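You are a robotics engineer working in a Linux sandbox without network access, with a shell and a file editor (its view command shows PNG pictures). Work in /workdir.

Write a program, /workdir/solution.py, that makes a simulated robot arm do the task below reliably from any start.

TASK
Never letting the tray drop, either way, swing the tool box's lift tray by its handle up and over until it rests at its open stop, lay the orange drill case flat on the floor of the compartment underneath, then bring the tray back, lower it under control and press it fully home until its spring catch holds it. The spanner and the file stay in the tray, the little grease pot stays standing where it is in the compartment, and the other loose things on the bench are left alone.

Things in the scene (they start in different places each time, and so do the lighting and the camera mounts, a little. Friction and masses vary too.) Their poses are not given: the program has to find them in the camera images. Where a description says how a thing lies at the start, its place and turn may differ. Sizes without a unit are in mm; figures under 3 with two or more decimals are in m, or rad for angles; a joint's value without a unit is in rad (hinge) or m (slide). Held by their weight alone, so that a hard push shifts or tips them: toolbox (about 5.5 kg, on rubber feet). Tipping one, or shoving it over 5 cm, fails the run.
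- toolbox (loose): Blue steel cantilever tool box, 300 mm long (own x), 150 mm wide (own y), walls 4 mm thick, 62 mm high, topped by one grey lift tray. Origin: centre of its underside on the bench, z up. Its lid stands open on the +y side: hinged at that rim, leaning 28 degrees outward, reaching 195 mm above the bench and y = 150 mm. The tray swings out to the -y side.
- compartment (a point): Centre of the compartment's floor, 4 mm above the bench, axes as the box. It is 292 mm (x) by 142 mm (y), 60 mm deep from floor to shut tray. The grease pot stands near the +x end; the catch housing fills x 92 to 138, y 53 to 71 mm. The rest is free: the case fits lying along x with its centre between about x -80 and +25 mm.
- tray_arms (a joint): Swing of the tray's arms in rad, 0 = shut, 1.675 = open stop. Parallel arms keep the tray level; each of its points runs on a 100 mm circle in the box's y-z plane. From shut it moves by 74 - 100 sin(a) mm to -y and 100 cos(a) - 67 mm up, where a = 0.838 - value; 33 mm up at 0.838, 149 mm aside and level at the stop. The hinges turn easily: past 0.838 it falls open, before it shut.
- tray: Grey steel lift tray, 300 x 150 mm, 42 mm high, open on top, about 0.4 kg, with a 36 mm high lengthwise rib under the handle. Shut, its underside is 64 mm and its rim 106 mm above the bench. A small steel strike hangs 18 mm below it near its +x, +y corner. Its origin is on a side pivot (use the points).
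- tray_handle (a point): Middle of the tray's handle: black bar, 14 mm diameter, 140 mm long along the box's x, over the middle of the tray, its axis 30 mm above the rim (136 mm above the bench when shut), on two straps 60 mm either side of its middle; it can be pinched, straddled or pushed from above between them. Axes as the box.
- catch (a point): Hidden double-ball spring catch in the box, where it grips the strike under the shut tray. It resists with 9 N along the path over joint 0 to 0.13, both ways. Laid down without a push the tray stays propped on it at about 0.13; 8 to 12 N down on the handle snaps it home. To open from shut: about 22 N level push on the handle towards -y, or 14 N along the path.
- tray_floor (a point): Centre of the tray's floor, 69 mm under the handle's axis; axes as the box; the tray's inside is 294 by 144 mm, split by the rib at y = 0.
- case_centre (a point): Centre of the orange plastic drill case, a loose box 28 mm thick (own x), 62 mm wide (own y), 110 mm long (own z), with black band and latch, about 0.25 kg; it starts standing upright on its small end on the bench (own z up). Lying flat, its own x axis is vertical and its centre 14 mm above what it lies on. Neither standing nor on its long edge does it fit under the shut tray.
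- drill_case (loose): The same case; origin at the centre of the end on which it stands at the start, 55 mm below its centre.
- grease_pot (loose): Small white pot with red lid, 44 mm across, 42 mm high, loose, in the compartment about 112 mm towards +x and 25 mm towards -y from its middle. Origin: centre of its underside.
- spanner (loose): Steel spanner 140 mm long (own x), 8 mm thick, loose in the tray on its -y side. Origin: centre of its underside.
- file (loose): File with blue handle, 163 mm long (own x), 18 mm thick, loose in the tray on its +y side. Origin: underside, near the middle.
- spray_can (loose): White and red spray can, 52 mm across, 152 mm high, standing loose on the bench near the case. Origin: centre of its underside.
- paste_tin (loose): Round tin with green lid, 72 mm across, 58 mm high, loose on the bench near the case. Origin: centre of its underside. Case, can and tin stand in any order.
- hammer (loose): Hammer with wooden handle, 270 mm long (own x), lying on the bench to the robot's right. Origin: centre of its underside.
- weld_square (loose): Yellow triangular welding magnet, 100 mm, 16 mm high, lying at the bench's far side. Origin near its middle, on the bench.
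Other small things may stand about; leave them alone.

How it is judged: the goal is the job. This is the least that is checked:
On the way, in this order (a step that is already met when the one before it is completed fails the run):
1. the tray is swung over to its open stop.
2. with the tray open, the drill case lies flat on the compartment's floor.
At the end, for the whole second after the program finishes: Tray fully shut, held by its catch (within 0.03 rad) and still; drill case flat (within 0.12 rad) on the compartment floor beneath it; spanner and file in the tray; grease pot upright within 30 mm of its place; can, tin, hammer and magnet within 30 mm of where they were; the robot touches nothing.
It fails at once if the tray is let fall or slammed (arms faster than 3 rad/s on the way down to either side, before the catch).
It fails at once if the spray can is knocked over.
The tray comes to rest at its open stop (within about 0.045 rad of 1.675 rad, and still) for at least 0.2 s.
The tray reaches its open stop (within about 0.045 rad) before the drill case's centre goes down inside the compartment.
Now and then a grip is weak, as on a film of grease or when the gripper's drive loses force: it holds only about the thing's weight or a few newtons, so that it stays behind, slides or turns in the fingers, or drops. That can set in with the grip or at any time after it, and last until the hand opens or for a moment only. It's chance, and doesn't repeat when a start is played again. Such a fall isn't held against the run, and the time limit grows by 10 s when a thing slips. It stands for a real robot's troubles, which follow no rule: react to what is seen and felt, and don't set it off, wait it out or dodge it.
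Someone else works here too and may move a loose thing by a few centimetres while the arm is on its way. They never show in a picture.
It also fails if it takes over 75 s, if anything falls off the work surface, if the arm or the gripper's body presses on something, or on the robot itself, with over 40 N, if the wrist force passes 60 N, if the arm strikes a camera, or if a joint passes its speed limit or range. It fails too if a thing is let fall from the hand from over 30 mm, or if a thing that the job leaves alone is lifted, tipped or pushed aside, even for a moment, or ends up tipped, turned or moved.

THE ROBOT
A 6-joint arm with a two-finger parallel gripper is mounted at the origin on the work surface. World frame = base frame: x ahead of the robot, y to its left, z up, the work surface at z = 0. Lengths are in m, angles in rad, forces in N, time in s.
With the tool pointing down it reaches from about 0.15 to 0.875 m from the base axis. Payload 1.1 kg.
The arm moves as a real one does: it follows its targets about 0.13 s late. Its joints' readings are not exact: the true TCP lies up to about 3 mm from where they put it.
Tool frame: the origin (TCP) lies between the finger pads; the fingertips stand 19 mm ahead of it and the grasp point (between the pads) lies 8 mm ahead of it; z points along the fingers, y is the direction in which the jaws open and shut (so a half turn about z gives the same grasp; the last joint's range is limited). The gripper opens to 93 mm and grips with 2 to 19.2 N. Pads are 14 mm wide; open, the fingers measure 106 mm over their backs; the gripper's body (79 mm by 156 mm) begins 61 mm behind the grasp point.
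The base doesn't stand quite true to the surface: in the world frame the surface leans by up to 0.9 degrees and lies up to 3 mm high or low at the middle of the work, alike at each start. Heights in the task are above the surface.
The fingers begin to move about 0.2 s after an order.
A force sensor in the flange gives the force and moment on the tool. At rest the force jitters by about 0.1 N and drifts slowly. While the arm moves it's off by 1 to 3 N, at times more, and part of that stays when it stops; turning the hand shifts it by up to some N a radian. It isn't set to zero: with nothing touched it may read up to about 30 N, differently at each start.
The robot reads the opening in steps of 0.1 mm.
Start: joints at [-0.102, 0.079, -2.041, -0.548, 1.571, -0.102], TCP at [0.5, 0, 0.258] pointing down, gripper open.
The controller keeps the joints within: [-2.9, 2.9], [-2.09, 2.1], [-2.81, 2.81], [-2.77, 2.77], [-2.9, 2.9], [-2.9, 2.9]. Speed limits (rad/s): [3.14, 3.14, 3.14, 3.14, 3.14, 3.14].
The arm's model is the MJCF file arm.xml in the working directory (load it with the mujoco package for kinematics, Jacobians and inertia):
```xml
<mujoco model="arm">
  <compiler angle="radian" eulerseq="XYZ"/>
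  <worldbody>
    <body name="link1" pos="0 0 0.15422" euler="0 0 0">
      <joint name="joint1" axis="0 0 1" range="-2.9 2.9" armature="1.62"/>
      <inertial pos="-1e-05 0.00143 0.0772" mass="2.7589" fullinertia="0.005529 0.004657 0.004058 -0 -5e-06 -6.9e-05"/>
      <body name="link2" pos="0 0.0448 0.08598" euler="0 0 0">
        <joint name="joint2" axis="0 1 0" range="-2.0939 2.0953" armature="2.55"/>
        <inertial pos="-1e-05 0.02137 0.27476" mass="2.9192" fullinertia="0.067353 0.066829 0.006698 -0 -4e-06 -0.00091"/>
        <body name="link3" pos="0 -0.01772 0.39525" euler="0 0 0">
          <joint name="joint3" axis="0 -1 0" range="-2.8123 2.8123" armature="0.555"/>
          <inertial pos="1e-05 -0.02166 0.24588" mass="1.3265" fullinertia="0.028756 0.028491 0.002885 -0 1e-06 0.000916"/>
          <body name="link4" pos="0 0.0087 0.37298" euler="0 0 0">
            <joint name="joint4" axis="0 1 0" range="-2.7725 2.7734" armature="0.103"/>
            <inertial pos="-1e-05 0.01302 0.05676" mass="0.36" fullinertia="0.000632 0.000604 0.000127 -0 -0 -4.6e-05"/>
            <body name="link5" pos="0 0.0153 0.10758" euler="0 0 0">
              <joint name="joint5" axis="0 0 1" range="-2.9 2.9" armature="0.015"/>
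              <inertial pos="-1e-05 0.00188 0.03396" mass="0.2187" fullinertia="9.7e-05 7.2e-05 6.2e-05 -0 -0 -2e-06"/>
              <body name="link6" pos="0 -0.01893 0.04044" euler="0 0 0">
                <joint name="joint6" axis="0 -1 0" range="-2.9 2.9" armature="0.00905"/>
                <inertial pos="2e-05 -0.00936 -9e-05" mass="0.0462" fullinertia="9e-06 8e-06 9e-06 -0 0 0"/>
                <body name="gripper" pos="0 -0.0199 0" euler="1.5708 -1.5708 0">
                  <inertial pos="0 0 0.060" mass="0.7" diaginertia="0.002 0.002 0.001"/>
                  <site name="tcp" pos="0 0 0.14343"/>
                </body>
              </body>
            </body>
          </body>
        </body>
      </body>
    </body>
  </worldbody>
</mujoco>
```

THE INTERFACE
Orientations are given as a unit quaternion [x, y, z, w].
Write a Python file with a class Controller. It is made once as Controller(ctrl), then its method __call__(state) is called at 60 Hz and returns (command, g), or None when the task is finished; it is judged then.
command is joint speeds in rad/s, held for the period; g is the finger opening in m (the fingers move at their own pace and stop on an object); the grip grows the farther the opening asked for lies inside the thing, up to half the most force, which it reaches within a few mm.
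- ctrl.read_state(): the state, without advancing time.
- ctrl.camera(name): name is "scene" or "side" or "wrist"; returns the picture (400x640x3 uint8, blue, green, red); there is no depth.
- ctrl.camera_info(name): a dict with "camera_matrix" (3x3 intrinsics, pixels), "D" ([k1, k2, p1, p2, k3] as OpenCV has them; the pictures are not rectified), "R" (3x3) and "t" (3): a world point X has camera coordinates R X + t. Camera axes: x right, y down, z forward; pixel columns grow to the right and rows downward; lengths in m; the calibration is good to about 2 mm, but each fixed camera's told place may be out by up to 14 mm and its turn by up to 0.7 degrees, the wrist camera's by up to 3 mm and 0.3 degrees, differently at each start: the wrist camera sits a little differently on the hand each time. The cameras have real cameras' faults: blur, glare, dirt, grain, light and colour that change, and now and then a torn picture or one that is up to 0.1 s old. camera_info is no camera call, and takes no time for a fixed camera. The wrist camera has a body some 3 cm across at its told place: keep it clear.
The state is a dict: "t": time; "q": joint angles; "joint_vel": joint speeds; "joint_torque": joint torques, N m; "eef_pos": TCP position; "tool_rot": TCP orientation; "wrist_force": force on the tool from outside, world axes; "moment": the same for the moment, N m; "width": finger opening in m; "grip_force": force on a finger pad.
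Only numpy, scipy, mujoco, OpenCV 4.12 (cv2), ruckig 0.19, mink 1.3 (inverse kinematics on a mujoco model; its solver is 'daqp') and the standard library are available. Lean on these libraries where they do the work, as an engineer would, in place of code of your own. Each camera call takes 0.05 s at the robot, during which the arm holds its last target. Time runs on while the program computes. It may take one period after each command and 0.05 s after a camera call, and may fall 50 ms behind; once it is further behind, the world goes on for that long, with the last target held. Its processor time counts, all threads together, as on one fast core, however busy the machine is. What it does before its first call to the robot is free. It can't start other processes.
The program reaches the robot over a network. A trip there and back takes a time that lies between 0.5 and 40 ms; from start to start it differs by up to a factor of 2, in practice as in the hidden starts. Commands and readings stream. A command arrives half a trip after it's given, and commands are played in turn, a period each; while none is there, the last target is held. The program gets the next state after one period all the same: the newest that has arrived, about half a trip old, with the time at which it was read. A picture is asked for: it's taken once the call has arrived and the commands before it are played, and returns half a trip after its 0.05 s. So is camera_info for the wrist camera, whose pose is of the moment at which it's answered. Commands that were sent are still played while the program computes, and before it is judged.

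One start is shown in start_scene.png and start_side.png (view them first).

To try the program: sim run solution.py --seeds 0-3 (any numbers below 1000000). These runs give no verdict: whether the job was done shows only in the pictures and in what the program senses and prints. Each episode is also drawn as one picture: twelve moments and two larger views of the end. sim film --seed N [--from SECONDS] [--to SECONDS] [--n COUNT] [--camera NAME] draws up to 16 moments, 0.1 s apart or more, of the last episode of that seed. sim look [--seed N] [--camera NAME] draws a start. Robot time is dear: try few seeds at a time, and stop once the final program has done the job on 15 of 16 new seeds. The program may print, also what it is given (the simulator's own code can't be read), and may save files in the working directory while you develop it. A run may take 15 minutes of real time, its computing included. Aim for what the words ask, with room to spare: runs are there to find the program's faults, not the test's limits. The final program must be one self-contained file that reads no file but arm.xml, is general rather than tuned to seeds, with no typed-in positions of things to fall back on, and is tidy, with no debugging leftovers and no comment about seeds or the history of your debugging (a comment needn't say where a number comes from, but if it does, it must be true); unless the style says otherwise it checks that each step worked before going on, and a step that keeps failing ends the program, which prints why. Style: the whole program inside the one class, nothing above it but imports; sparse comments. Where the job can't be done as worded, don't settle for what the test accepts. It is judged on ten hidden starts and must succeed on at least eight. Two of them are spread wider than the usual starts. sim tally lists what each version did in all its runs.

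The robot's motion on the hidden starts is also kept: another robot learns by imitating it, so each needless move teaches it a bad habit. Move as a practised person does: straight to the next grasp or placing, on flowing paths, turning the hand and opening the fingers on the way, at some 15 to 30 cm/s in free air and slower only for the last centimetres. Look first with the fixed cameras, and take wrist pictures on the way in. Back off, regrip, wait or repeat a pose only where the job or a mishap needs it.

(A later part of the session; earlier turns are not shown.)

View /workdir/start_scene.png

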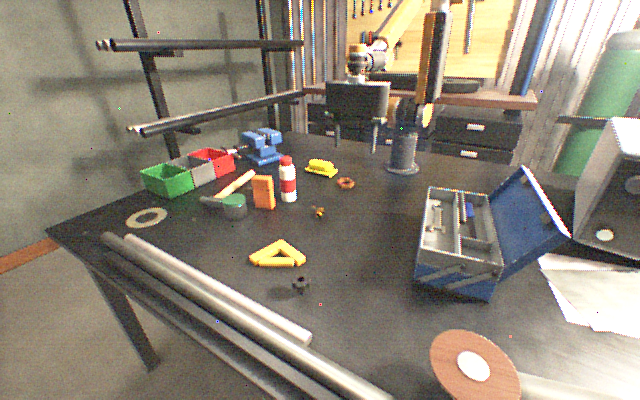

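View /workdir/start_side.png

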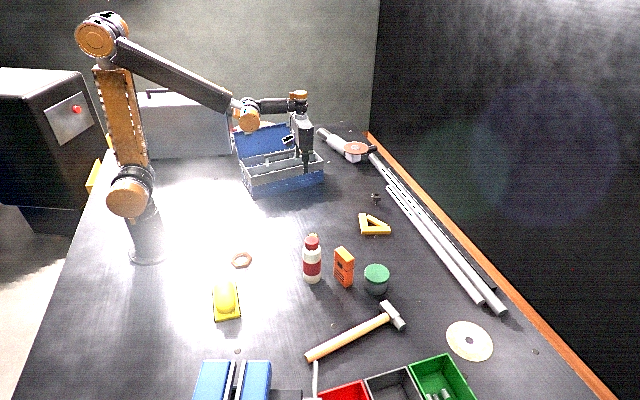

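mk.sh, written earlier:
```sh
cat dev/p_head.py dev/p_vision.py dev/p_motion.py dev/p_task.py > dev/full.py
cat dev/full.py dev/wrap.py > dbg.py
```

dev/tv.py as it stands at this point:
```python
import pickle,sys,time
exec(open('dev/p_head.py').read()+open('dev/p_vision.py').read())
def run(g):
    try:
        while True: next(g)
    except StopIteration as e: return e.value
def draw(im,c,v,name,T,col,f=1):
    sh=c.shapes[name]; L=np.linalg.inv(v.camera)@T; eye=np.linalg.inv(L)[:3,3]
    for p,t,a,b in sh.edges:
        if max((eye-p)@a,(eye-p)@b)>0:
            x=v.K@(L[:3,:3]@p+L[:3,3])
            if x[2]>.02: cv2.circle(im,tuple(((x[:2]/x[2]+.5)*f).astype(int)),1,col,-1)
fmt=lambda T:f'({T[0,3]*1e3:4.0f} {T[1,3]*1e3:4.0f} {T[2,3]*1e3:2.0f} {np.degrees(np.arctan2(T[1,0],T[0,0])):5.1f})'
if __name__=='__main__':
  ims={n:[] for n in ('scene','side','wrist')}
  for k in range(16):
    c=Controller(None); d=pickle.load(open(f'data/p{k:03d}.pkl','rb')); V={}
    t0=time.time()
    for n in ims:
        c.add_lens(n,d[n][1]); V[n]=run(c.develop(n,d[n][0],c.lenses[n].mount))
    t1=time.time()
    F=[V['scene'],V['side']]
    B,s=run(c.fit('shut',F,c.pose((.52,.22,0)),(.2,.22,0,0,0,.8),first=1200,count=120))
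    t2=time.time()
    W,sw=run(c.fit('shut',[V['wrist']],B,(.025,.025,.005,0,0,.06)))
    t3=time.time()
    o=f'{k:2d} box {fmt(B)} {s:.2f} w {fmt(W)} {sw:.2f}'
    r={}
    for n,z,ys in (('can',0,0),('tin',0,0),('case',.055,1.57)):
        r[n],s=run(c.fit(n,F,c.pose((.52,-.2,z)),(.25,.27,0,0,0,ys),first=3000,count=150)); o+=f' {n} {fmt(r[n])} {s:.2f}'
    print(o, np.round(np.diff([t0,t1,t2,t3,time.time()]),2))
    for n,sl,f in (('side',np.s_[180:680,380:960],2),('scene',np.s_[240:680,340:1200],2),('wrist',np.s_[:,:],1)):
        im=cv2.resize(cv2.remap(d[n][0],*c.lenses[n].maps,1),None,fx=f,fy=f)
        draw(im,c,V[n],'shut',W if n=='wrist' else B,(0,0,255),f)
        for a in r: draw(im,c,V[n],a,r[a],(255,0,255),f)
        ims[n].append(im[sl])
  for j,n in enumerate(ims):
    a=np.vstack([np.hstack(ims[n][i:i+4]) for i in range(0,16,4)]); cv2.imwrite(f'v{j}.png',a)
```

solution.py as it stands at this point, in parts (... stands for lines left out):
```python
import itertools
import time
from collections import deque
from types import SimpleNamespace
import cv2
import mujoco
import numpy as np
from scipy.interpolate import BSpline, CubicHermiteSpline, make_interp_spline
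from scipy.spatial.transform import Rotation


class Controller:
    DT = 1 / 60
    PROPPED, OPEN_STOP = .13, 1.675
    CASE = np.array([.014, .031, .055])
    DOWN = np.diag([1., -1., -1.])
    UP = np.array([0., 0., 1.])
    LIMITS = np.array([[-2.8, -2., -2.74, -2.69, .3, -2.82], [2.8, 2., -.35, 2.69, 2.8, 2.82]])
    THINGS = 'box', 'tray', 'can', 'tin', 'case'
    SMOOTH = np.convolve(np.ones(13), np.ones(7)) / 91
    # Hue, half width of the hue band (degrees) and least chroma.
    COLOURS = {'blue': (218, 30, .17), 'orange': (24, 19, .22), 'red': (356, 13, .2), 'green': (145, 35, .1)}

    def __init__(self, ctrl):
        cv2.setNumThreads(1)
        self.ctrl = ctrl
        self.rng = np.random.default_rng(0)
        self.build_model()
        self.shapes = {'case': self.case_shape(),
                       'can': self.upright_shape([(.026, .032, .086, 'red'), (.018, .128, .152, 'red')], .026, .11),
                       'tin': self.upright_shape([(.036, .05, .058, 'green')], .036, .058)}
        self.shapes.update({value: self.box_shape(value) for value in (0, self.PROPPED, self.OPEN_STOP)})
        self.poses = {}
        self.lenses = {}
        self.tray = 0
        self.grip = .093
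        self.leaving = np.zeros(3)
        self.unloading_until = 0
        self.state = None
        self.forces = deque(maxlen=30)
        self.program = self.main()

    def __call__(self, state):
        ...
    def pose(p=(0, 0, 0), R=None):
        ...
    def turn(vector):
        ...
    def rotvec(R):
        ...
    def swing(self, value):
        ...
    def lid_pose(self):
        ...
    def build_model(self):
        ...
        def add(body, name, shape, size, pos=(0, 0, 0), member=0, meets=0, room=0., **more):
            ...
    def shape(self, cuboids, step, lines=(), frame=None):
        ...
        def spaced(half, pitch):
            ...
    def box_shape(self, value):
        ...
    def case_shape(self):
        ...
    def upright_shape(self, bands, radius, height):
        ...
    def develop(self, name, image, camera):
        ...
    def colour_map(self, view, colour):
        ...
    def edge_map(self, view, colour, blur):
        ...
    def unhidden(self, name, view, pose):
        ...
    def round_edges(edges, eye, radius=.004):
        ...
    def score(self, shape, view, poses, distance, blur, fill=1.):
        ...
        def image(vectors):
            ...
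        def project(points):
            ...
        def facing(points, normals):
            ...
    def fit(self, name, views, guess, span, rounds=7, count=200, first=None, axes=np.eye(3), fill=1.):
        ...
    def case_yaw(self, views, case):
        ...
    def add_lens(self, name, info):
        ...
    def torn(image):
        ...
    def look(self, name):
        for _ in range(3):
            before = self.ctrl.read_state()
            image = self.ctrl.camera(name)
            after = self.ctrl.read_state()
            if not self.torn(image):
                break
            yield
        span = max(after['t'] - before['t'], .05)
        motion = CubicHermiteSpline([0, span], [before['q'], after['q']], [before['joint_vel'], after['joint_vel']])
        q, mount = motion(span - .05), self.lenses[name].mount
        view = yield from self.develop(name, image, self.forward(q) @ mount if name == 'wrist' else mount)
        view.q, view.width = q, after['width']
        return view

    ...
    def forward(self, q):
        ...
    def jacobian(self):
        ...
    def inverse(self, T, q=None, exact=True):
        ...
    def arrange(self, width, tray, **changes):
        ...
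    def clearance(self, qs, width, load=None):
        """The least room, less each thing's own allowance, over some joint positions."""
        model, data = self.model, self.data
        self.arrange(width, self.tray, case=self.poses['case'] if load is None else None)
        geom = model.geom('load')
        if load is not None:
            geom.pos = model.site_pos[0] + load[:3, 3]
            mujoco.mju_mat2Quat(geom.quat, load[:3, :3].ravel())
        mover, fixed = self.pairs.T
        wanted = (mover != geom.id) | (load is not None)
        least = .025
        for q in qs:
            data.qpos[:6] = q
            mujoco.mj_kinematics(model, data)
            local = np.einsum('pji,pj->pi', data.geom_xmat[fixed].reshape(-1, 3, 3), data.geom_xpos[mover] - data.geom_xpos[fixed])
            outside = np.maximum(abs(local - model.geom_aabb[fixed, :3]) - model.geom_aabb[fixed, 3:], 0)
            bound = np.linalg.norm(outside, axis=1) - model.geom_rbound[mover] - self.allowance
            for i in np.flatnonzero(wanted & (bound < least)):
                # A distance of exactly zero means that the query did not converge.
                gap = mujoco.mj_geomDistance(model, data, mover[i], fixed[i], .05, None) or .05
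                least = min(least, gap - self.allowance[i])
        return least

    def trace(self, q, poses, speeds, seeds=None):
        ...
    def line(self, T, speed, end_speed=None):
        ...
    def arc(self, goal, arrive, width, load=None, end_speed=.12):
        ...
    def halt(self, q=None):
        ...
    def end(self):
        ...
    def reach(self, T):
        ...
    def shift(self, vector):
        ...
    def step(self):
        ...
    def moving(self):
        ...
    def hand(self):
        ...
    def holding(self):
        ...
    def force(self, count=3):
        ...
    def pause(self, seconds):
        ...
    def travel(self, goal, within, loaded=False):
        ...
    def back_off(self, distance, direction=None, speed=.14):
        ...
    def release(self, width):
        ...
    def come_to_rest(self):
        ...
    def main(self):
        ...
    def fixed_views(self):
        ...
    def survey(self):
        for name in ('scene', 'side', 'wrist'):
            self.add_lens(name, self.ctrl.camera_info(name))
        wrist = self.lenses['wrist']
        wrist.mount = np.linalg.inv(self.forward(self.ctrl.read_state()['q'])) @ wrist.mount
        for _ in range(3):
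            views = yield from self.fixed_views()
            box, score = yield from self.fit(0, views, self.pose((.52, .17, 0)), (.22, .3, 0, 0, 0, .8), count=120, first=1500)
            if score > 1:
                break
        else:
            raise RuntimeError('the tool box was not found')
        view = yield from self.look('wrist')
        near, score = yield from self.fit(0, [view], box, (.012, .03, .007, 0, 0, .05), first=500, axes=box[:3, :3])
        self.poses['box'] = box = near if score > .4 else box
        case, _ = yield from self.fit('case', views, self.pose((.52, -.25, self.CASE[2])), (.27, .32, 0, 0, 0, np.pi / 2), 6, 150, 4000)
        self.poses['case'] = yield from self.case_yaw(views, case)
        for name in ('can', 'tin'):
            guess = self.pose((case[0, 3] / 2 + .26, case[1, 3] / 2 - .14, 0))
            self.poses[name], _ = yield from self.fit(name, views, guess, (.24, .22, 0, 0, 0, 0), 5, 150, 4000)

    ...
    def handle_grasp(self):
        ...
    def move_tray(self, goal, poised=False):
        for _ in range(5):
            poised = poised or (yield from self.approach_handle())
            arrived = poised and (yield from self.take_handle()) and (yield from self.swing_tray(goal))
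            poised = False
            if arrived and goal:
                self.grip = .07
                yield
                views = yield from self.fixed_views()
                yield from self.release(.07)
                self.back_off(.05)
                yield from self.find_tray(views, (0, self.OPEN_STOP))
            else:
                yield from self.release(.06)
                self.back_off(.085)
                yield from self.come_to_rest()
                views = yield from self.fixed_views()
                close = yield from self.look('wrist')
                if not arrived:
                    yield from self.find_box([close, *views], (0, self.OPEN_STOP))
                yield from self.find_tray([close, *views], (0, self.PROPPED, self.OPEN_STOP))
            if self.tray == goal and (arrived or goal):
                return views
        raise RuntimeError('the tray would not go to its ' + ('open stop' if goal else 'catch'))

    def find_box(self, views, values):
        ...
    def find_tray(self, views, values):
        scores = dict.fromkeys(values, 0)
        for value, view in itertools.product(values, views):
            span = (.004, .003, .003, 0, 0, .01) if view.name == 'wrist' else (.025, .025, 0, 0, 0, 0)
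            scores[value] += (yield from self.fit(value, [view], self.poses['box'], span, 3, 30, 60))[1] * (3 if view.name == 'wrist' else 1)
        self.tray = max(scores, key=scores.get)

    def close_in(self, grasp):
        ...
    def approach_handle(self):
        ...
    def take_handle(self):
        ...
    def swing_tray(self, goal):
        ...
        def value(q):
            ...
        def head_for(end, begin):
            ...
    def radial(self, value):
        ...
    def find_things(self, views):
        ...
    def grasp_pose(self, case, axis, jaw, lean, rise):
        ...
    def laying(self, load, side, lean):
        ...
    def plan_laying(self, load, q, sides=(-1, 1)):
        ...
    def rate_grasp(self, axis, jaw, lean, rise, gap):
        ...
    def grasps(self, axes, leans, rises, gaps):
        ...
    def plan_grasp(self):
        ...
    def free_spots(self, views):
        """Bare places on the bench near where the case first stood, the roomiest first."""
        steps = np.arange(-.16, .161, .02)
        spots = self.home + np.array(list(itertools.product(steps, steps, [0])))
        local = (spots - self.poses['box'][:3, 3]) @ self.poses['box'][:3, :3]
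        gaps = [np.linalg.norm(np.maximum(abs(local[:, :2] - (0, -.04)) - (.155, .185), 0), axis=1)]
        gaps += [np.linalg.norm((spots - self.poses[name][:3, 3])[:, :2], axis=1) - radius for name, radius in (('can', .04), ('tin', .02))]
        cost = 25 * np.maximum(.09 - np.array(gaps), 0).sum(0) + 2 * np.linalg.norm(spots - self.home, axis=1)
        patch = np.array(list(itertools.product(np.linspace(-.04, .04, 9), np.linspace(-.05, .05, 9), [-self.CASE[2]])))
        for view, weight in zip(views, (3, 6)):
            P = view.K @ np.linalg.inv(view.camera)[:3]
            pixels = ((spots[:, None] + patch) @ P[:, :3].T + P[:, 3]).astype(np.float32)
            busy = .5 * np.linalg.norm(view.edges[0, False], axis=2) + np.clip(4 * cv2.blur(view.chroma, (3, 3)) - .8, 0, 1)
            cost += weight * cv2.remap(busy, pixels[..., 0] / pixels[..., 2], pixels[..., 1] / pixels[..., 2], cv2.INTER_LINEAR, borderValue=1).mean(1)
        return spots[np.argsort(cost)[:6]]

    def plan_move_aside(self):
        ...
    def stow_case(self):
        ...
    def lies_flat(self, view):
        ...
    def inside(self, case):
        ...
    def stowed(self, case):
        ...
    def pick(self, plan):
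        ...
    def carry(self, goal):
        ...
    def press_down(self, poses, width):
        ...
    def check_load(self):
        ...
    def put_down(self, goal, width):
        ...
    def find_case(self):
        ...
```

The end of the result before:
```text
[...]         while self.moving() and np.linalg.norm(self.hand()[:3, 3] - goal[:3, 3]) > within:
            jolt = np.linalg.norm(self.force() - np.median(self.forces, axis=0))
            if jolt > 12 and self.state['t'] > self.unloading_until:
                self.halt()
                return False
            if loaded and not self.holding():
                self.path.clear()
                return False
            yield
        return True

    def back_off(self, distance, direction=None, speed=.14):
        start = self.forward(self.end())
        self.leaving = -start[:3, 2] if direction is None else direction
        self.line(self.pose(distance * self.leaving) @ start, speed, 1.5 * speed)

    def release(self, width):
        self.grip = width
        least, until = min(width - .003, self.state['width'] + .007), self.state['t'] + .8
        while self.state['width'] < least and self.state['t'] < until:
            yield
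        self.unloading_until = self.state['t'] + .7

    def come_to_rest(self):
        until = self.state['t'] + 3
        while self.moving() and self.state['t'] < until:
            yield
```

```bash
cd /workdir && sed -n 150,285p dev/p_task.py; sim tally | tail -30
```

```text
            now, width = value(self.state['q']), self.state['width']
            force = box[:3, :3].T @ (self.force(4) - self.tare)
            outward = self.radial(now)
            resistance = force @ np.cross([1, 0, 0], outward) * (-1 if end else 1)
            pull = force @ outward
            give = box[:3, :3] @ outward * np.sign(pull) * max(0, abs(pull) - 4) * .0004 * self.DT
            self.shift(give)
            base[:3, 3] += give * [0, 0, 1]
            if end:
                stopped = now > end - .035 and resistance > 1
            else:
                stopped = (now < .035 and resistance > 9) or (now < self.PROPPED and resistance > 15)
            if stopped or width < .007 or np.linalg.norm(force) > 48:
                break
            prised_open = width > .026 and (now < middle) == (end > middle)
            if end == goal and (prised_open or resistance > 26):
                end = 0 if goal else self.OPEN_STOP
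                self.halt()
                head_for(end, now)
        self.halt()
        # Past the top the tray settles on its open stop by itself; the catch has to be felt to bottom out.
        there = stopped or value(self.state['q']) > self.OPEN_STOP - .05
        return end == goal and there and .007 < self.state['width'] < .018

    def radial(self, value):
        return np.array([0, np.sin(self.OPEN_STOP / 2 - value), np.cos(self.OPEN_STOP / 2 - value)])

    # ---- the case

    def find_things(self, views):
        box = self.poses['box']
        for view in views:
            # The box serves as a landmark that brings a fixed camera into line with the hand.
            told, _ = yield from self.fit(self.OPEN_STOP, [view], box, (.035, .035, 0, 0, 0, 0), 4, 40, 120)
            view.camera = self.lenses[view.name].mount = self.pose(box[:3, 3] - told[:3, 3]) @ view.camera
        for name, yaw in (('can', 0), ('tin', 0), ('case', .8)):
            found, score = yield from self.fit(name, views, self.poses[name], (.07, .07, 0, 0, 0, yaw), 4, 60, 600 if yaw else 250)
            if score > .12:
                self.poses[name] = (yield from self.case_yaw(views, found)) if yaw else found

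    def grasp_pose(self, case, axis, jaw, lean, rise):
        """Jaws along one of the case's own axes (near the direction jaw), leaning about it."""
        y = case[:3, axis] * np.sign(case[:3, axis] @ jaw)
        down = y * y[2] - self.UP
        z = self.turn(y * lean) @ down / np.linalg.norm(down)
        short, length = case[:3, 1 - axis], case[:3, 2]
        point = case[:3, 3] - (.007 if axis else .012) * short * np.clip(2 * short @ z, -1, 1) - rise * length * np.sign(length @ z)
        return self.pose(point - .008 * z, np.column_stack([np.cross(y, z), y, z]))

    def laying(self, load, side, lean):
        """Hand poses that lay the held case across the compartment, and the angle through which the case
        turns between the pads from when its low edge meets the floor until it is flat."""
        R = self.turn([lean, 0, 0]) @ self.turn([0, 0, side * np.pi / 2]) @ self.DOWN
        length = R @ load[:3, 2]
        pitch = (np.arctan2(length[2], length[1]) + np.pi / 2) % np.pi - np.pi / 2
        pivot = np.array([0, 0, .004])
        offset = R @ (load[:3, 3] - pivot)
        slide = max(0, .028 * abs(np.sin(pitch)) - .008)
        poses = []
        for angle in np.linspace(pitch, 0, 7):
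            c, s = np.cos(angle), abs(np.sin(angle))
            back = .055 - .055 * c + .014 * s - slide * min(1, abs(angle) / min(.5, abs(pitch) + 1e-6))
            centre = np.array([-.03, -np.sign(pitch) * back, .004 + .055 * s + .014 * c])
            poses.append(self.poses['box'] @ self.pose(centre - self.turn([angle - pitch, 0, 0]) @ offset - R @ pivot, R))
        return poses, abs(pitch)

    def plan_laying(self, load, q, sides=(-1, 1)):
        options = []
        for side, lean in itertools.product(sides, np.radians(np.arange(-20, 21, 5))):
            poses, pitch = self.laying(load, side, lean)
            spin = np.linalg.norm(self.rotvec(poses[0][:3, :3] @ self.forward(q)[:3, :3].T))
            options.append((pitch + 3 * max(0, pitch - .9) + .1 * spin, side, lean, poses, pitch))
        best = None
        for cost, side, lean, poses, pitch in sorted(options, key=lambda option: option[0]):
            if best and cost > best.cost:
                break
            qs = [self.inverse(poses[0]), self.inverse(poses[-1])]
            if not any(q is None for q in qs):
                room = self.clearance(qs, .078)
                cost += 100 * max(0, .008 - room) + 30 * max(0, .016 - room) + .15 * abs(qs[0] - q).max()
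                if best is None or cost < best.cost:
                    best = SimpleNamespace(cost=cost, side=side, lean=lean, poses=poses, pitch=pitch, room=room)
        return best

    def rate_grasp(self, axis, jaw, lean, rise, gap):
        case = self.poses['case']
        grasp = self.grasp_pose(case, axis, jaw, lean, rise)
        qs = [self.inverse(grasp)]
        for back in (.045, .085):
            qs.append(None if qs[-1] is None else self.inverse(grasp @ self.pose((0, 0, -back)), qs[-1]))
        if qs[-1] is None:
            return None
        width, load = 2 * (self.CASE[axis] + gap), np.linalg.inv(grasp) @ case
        room = self.clearance(qs, width)
        cost = 100 * max(0, .006 - room) + 30 * max(0, .02 - room) + 12 * rise + .15 * abs(qs[0] - self.lead).max()
        cost += 3 * np.maximum(.3 - abs(np.array(qs)[:, None] - self.LIMITS).min((0, 1)), 0).sum()
        return SimpleNamespace(cost=cost, room=room, grasp=grasp, qs=qs, width=width, load=load,
                               style=(axis, jaw, lean, rise, gap), upright=np.arccos(min(1, abs(load[2, 2]))))

    def grasps(self, axes, leans, rises, gaps):
        case, options = self.poses['case'], []
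        for axis, sign, lean, rise, gap in itertools.product(axes, (-1, 1), np.radians(leans), rises, gaps):
            option = abs(case[2, axis]) < .65 and self.rate_grasp(axis, sign * case[:3, axis], lean, rise, gap)
            if option and option.room > -.002:
                options.append(option)
            yield 'busy'
        return options

    def plan_grasp(self):
        """The best grasp from which the case can go straight into the compartment, or None."""
        best = None
        for rises, gaps in (((0,), (.013,)), ((0, .015), (.013, .007))):
            options = yield from self.grasps((1,), range(-60, 61, 10), rises, gaps)
            for option in options:
                option.bound = option.cost + max(0, 1.3 - option.upright) + .35
            for option in sorted(options, key=lambda option: option.bound):
                if best and option.bound > best.cost:
                    break
                option.laying = self.plan_laying(option.load, option.qs[0])
                yield 'busy'
                if option.laying and option.laying.room > .002:
                    option.cost += option.laying.cost
                    if best is None or option.cost < best.cost:
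                        best = option
            if best and best.cost < 2:
                break
        return best

    def free_spots(self, views):
        """Bare places on the bench near where the case first stood, the roomiest first."""
        steps = np.arange(-.16, .161, .02)
        spots = self.home + np.array(list(itertools.product(steps, steps, [0])))
        local = (spots - self.poses['box'][:3, 3]) @ self.poses['box'][:3, :3]
        gaps = [np.linalg.norm(np.maximum(abs(local[:, :2] - (0, -.04)) - (.155, .185), 0), axis=1)]
        gaps += [np.linalg.norm((spots - self.poses[name][:3, 3])[:, :2], axis=1) - radius for name, radius in (('can', .04), ('tin', .02))]
        cost = 25 * np.maximum(.09 - np.array(gaps), 0).sum(0) + 2 * np.linalg.norm(spots - self.home, axis=1)
version 1, dev/probe.py: 2 runs, on seeds 0-1; peak wrist force 0 N, highest fall 0 mm, largest shift of a thing to be left alone 0 mm
version 2, dev/probe.py: 14 runs, on seeds 2-15; peak wrist force 0 N, highest fall 0 mm, largest shift of a thing to be left alone 0 mm
version 3, dev/probe2.py: 1 runs, on seeds 1; peak wrist force 1 N, highest fall 0 mm, largest shift of a thing to be left alone 0 mm
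version 4, dbg.py: 1 runs, on seeds 1; peak wrist force 22 N, highest fall 0 mm, largest shift of a thing to be left alone 0 mm
version 5, dbg.py: 1 runs, on seeds 1; peak wrist force 20 N, highest fall 0 mm, largest shift of a thing to be left alone 0 mm
version 6, dbg.py: 3 runs, on seeds 2-4; peak wrist force 22 N, highest fall 52 mm, largest shift of a thing to be left alone 0 mm
version 7, dbg.py: 3 runs, on seeds 2-4; peak wrist force 26 N, highest fall 0 mm, largest shift of a thing to be left alone 0 mm
version 8, dbg.py: 4 runs, on seeds 5-8; peak wrist force 22 N, highest fall 0 mm, largest shift of a thing to be left alone 0 mm
version 9, dbg.py: 8 runs, on seeds 9-16; peak wrist force 23 N, highest fall 0 mm, largest shift of a thing to be left alone 0 mm
version 10, dbg_f.py: 4 runs, on seeds 17-20; peak wrist force 19 N, highest fall 94 mm, largest shift of a thing to be left alone 156 mm
version 11, dbg_f.py: 4 runs, on seeds 19,21-23; peak wrist force 30 N, highest fall 2 mm, largest shift of a thing to be left alone 0 mm
The program as it stands hasn't run.
```

```bash
cd /workdir && python - <<'E'
import re
def sub(path, a, b):
    s = open(path).read()
    assert s.count(a) == 1, (path, a, s.count(a))
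    open(path, 'w').write(s.replace(a, b))
T, H, M = 'dev/p_task.py', 'dev/p_head.py', 'dev/p_motion.py'
sub(T, '''        for _ in range(3):
            views = yield from self.fixed_views()
            box, score = yield from self.fit(0, views, self.pose((.52, .17, 0)), (.22, .3, 0, 0, 0, .8), count=120, first=1500)
            if score > 1:
                break
        else:
            raise RuntimeError('the tool box was not found')
        view = yield from self.look('wrist')
''', '''        views = yield from self.fixed_views()
        box = yield from self.search(0, views, 1, self.pose((.52, .17, 0)), (.22, .3, 0, 0, 0, .8), 7, 120, 1500)
        view = yield from self.look('wrist')
''')
sub(T, '''        case, _ = yield from self.fit('case', views, self.pose((.52, -.25, self.CASE[2])), (.27, .32, 0, 0, 0, np.pi / 2), 6, 150, 4000)
        self.poses['case'] = yield from self.case_yaw(views, case)
        for name in ('can', 'tin'):
            guess = self.pose((case[0, 3] / 2 + .26, case[1, 3] / 2 - .14, 0))
            self.poses[name], _ = yield from self.fit(name, views, guess, (.24, .22, 0, 0, 0, 0), 5, 150, 4000)
''', '''        middle = self.pose((.52, -.25, self.CASE[2]))
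        case = yield from self.search('case', views, .2, middle, (.27, .32, 0, 0, 0, np.pi / 2), 6, 150, 4000)
        self.poses['case'] = yield from self.case_yaw(views, case)
        middle = self.pose((case[0, 3] / 2 + .26, case[1, 3] / 2 - .14, 0))
        for name, least in (('can', .1), ('tin', .04)):
            self.poses[name] = yield from self.search(name, views, least, middle, (.24, .22, 0, 0, 0, 0), 5, 150, 4000)

    def search(self, name, views, least, *window):
        for _ in range(4):
            found, score = yield from self.fit(name, views, *window)
            if score > least:
                return found
            views[:] = yield from self.fixed_views()
        raise RuntimeError(f'the {name or "tool box"} was not found')
''')
sub(T, '''    def plan_laying(self, load, q, sides=(-1, 1)):
        options = []
        for side, lean in itertools.product(sides, np.radians(np.arange(-20, 21, 5))):''', '''    def plan_laying(self, load, q):
        options = []
        for side, lean in itertools.product((-1, 1), np.radians(np.arange(-20, 21, 5))):''')
sub(T, "+ .1 * spin, side, lean, poses, pitch))", "+ .1 * spin, poses))")
sub(T, "for cost, side, lean, poses, pitch in sorted(", "for cost, poses in sorted(")
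sub(T, "SimpleNamespace(cost=cost, side=side, lean=lean, poses=poses, pitch=pitch, room=room)", "SimpleNamespace(cost=cost, poses=poses, room=room)")
sub(T, '''            scores[value] += (yield from self.fit(value, [view], self.poses['box'], span, 3, 30, 60))[1] * (3 if view.name == 'wrist' else 1)
''', '''            _, score = yield from self.fit(value, [view], self.poses['box'], span, 3, 30, 60)
            scores[value] += score * (3 if view.name == 'wrist' else 1)
''')
sub(T, '''            cost += weight * cv2.remap(busy, pixels[..., 0] / pixels[..., 2], pixels[..., 1] / pixels[..., 2], cv2.INTER_LINEAR, borderValue=1).mean(1)
''', '''            u, v = (pixels[..., i] / pixels[..., 2] for i in (0, 1))
            cost += weight * cv2.remap(busy, u, v, cv2.INTER_LINEAR, borderValue=1).mean(1)
''')
sub(M, "# A distance of exactly zero means that the query did not converge.", "# The query now and then gives exactly zero for hulls that are well apart.")
sub(H, "    CASE = np.array([.014, .031, .055])\n", "    CASE = np.array([.014, .031, .055])  # half sizes\n")
sub(H, "2.8, 2.82]])\n", "2.8, 2.82]])  # elbow up\n")
sub(H, '''        self.state = None
''', '''        self.state = self.sent = self.lead = self.path = self.trail = None
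        self.tare = self.home = self.load = self.held_width = None
''')
E
sh dev/mk.sh; cp dev/full.py solution.py; awk '{print length}' solution.py | sort -n | tail -5; wc -l solution.py
cat dev/tp.py | head -60; ls *.txt; grep -l "left alone\|156" *.txt
```

```bash
cd /workdir && python - <<'E'
import pickle,glob
for f in sorted(glob.glob('logs/*.pkl')):
    out=[];h=open(f,'rb')
    try:
        while len(out)<5:
            r=pickle.load(h)
            if r[0]=='fit': out.append((r[1],round(float(r[4]),2)))
    except Exception as e: pass
    print(f,out)
E
```

```text
138
140
140
142
142
1092 solution.py
import pickle,sys,time
exec(open('dev/full.py').read())
def run(g):
    try:
        while True: next(g)
    except StopIteration as e: return e.value
class Fake:
    def __init__(s,k): s.d=pickle.load(open(f'data/p{k:03d}.pkl','rb'))
    def read_state(s): return s.d['st']
    def camera(s,n): return s.d[n][0]
    def camera_info(s,n): return s.d[n][1]
fmt=lambda T:f'({T[0,3]*1e3:4.0f} {T[1,3]*1e3:4.0f} {np.degrees(np.arctan2(T[1,0],T[0,0])):4.0f})'
for k in range(16):
    f=Fake(k); c=Controller(f); c.state=f.read_state(); t=time.time(); run(c.survey()); t1=time.time()
    c.tray=c.OPEN_STOP; c.halt(c.inverse(c.handle_grasp()))
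    p=run(c.plan_grasp()); t2=time.time()
    print(k,*[n+fmt(c.poses[n]) for n in c.poses],f'{t1-t:.2f} {t2-t1:.2f}',end=' ')
    if p: print(f'z={np.round(p.grasp[:3,2],2)} cam={p.grasp[0,0]:.1f} rise={p.style[2]} room={p.room*1e3:.0f} | lean={np.degrees(p.laying.lean):.0f} pitch={np.degrees(p.laying.pitch):.0f} room={p.laying.room*1e3:.0f} cost {p.cost:.2f}')
    else: print(None)
out.txt
```

```text
logs/000.pkl [('shut', 5.78), ('shut', 1.82), ('shut', 1.94), ('open', 0.87), ('shut', 1.0)]
logs/001.pkl [(0, 5.41), (0, 1.81), (0, 3.32), (0, 3.78), ('case', 0.96)]
logs/002.pkl [(0, 5.24), (0, 2.96), ('case', 0.56), ('can', 0.54), ('tin', 0.44)]
logs/003.pkl [(0, 6.11), (0, 1.22), ('case', 0.53), ('can', 0.46), ('tin', 0.43)]
logs/004.pkl [(0, 4.49), (0, 2.75), ('case', 0.48), ('can', 0.31), ('tin', 0.22)]
logs/005.pkl [(0, 3.56), (0, 2.04), ('case', 0.43), ('can', 0.26), ('tin', 0.15)]
logs/006.pkl [(0, 4.2), (0, 2.48), ('case', 0.48), ('can', 0.47), ('tin', 0.35)]
logs/007.pkl [(0, 2.96), (0, 1.43), ('case', 0.4), ('can', 0.19), ('tin', 0.28)]
logs/008.pkl [(0, 3.57), (0, 1.49), ('case', 0.48), ('can', 0.28), ('tin', 0.2)]
logs/009.pkl [(0, 4.5), (0, 1.19), ('case', 0.92), ('can', 0.37), ('tin', 0.3)]
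logs/010.pkl [(0, 3.16), (0, 1.14), ('case', 0.7), ('can', 0.27), ('tin', 0.24)]
logs/011.pkl [(0, 3.92), (0, 2.01), ('case', 0.66), ('can', 0.29), ('tin', 0.34)]
logs/012.pkl [(0, 4.54), (0, 1.49), ('case', 0.69), ('can', 0.32), ('tin', 0.2)]
logs/013.pkl [(0, 3.43), (0, 1.32), ('case', 0.61), ('can', 0.37), ('tin', 0.25)]
logs/014.pkl [(0, 4.98), (0, 1.69), ('case', 0.73), ('can', 0.39), ('tin', 0.26)]
logs/015.pkl [(0, 5.19), (0, 1.99), ('case', 0.47), ('can', 0.46), ('tin', 0.38)]
logs/016.pkl [(0, 3.05), (0, 1.7), ('case', 0.41), ('can', 0.26), ('tin', 0.15)]
logs/017.pkl [(0, 4.11), (0, 1.96), ('case', 0.51), ('can', 0.41), ('tin', 0.2)]
logs/018.pkl [(0, 3.29), (0, 1.61), ('case', 0.54), ('can', 0.36), ('tin', 0.21)]
logs/019.pkl [(0, 3.13), (0, 1.33), ('case', 0.48), ('can', 0.22), ('tin', 0.23)]
logs/020.pkl [(0, 3.78), (0, 2.2), ('case', 0.41), ('can', 0.4), ('tin', 0.3)]
logs/021.pkl [(0, 4.89), (0, 0.75), ('case', 0.57), ('can', 0.4), ('tin', 0.34)]
logs/022.pkl [(0, 3.65), (0, 1.83), ('case', 0.46), ('can', 0.47), ('tin', 0.3)]
logs/023.pkl [(0, 3.96), (0, 1.64), ('case', 0.59), ('can', 0.33), ('tin', 0.32)]
logs/024.pkl [(0, 4.85), (0, 0.75), ('case', 0.57), ('can', 0.4), ('tin', 0.35)]
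logs/025.pkl [(0, 4.9), (0, 1.68), ('case', 0.78), ('can', 0.41), ('tin', 0.42)]
logs/026.pkl [(0, 4.35), (0, 2.24), ('case', 0.74), ('can', 0.33), ('tin', 0.36)]
```

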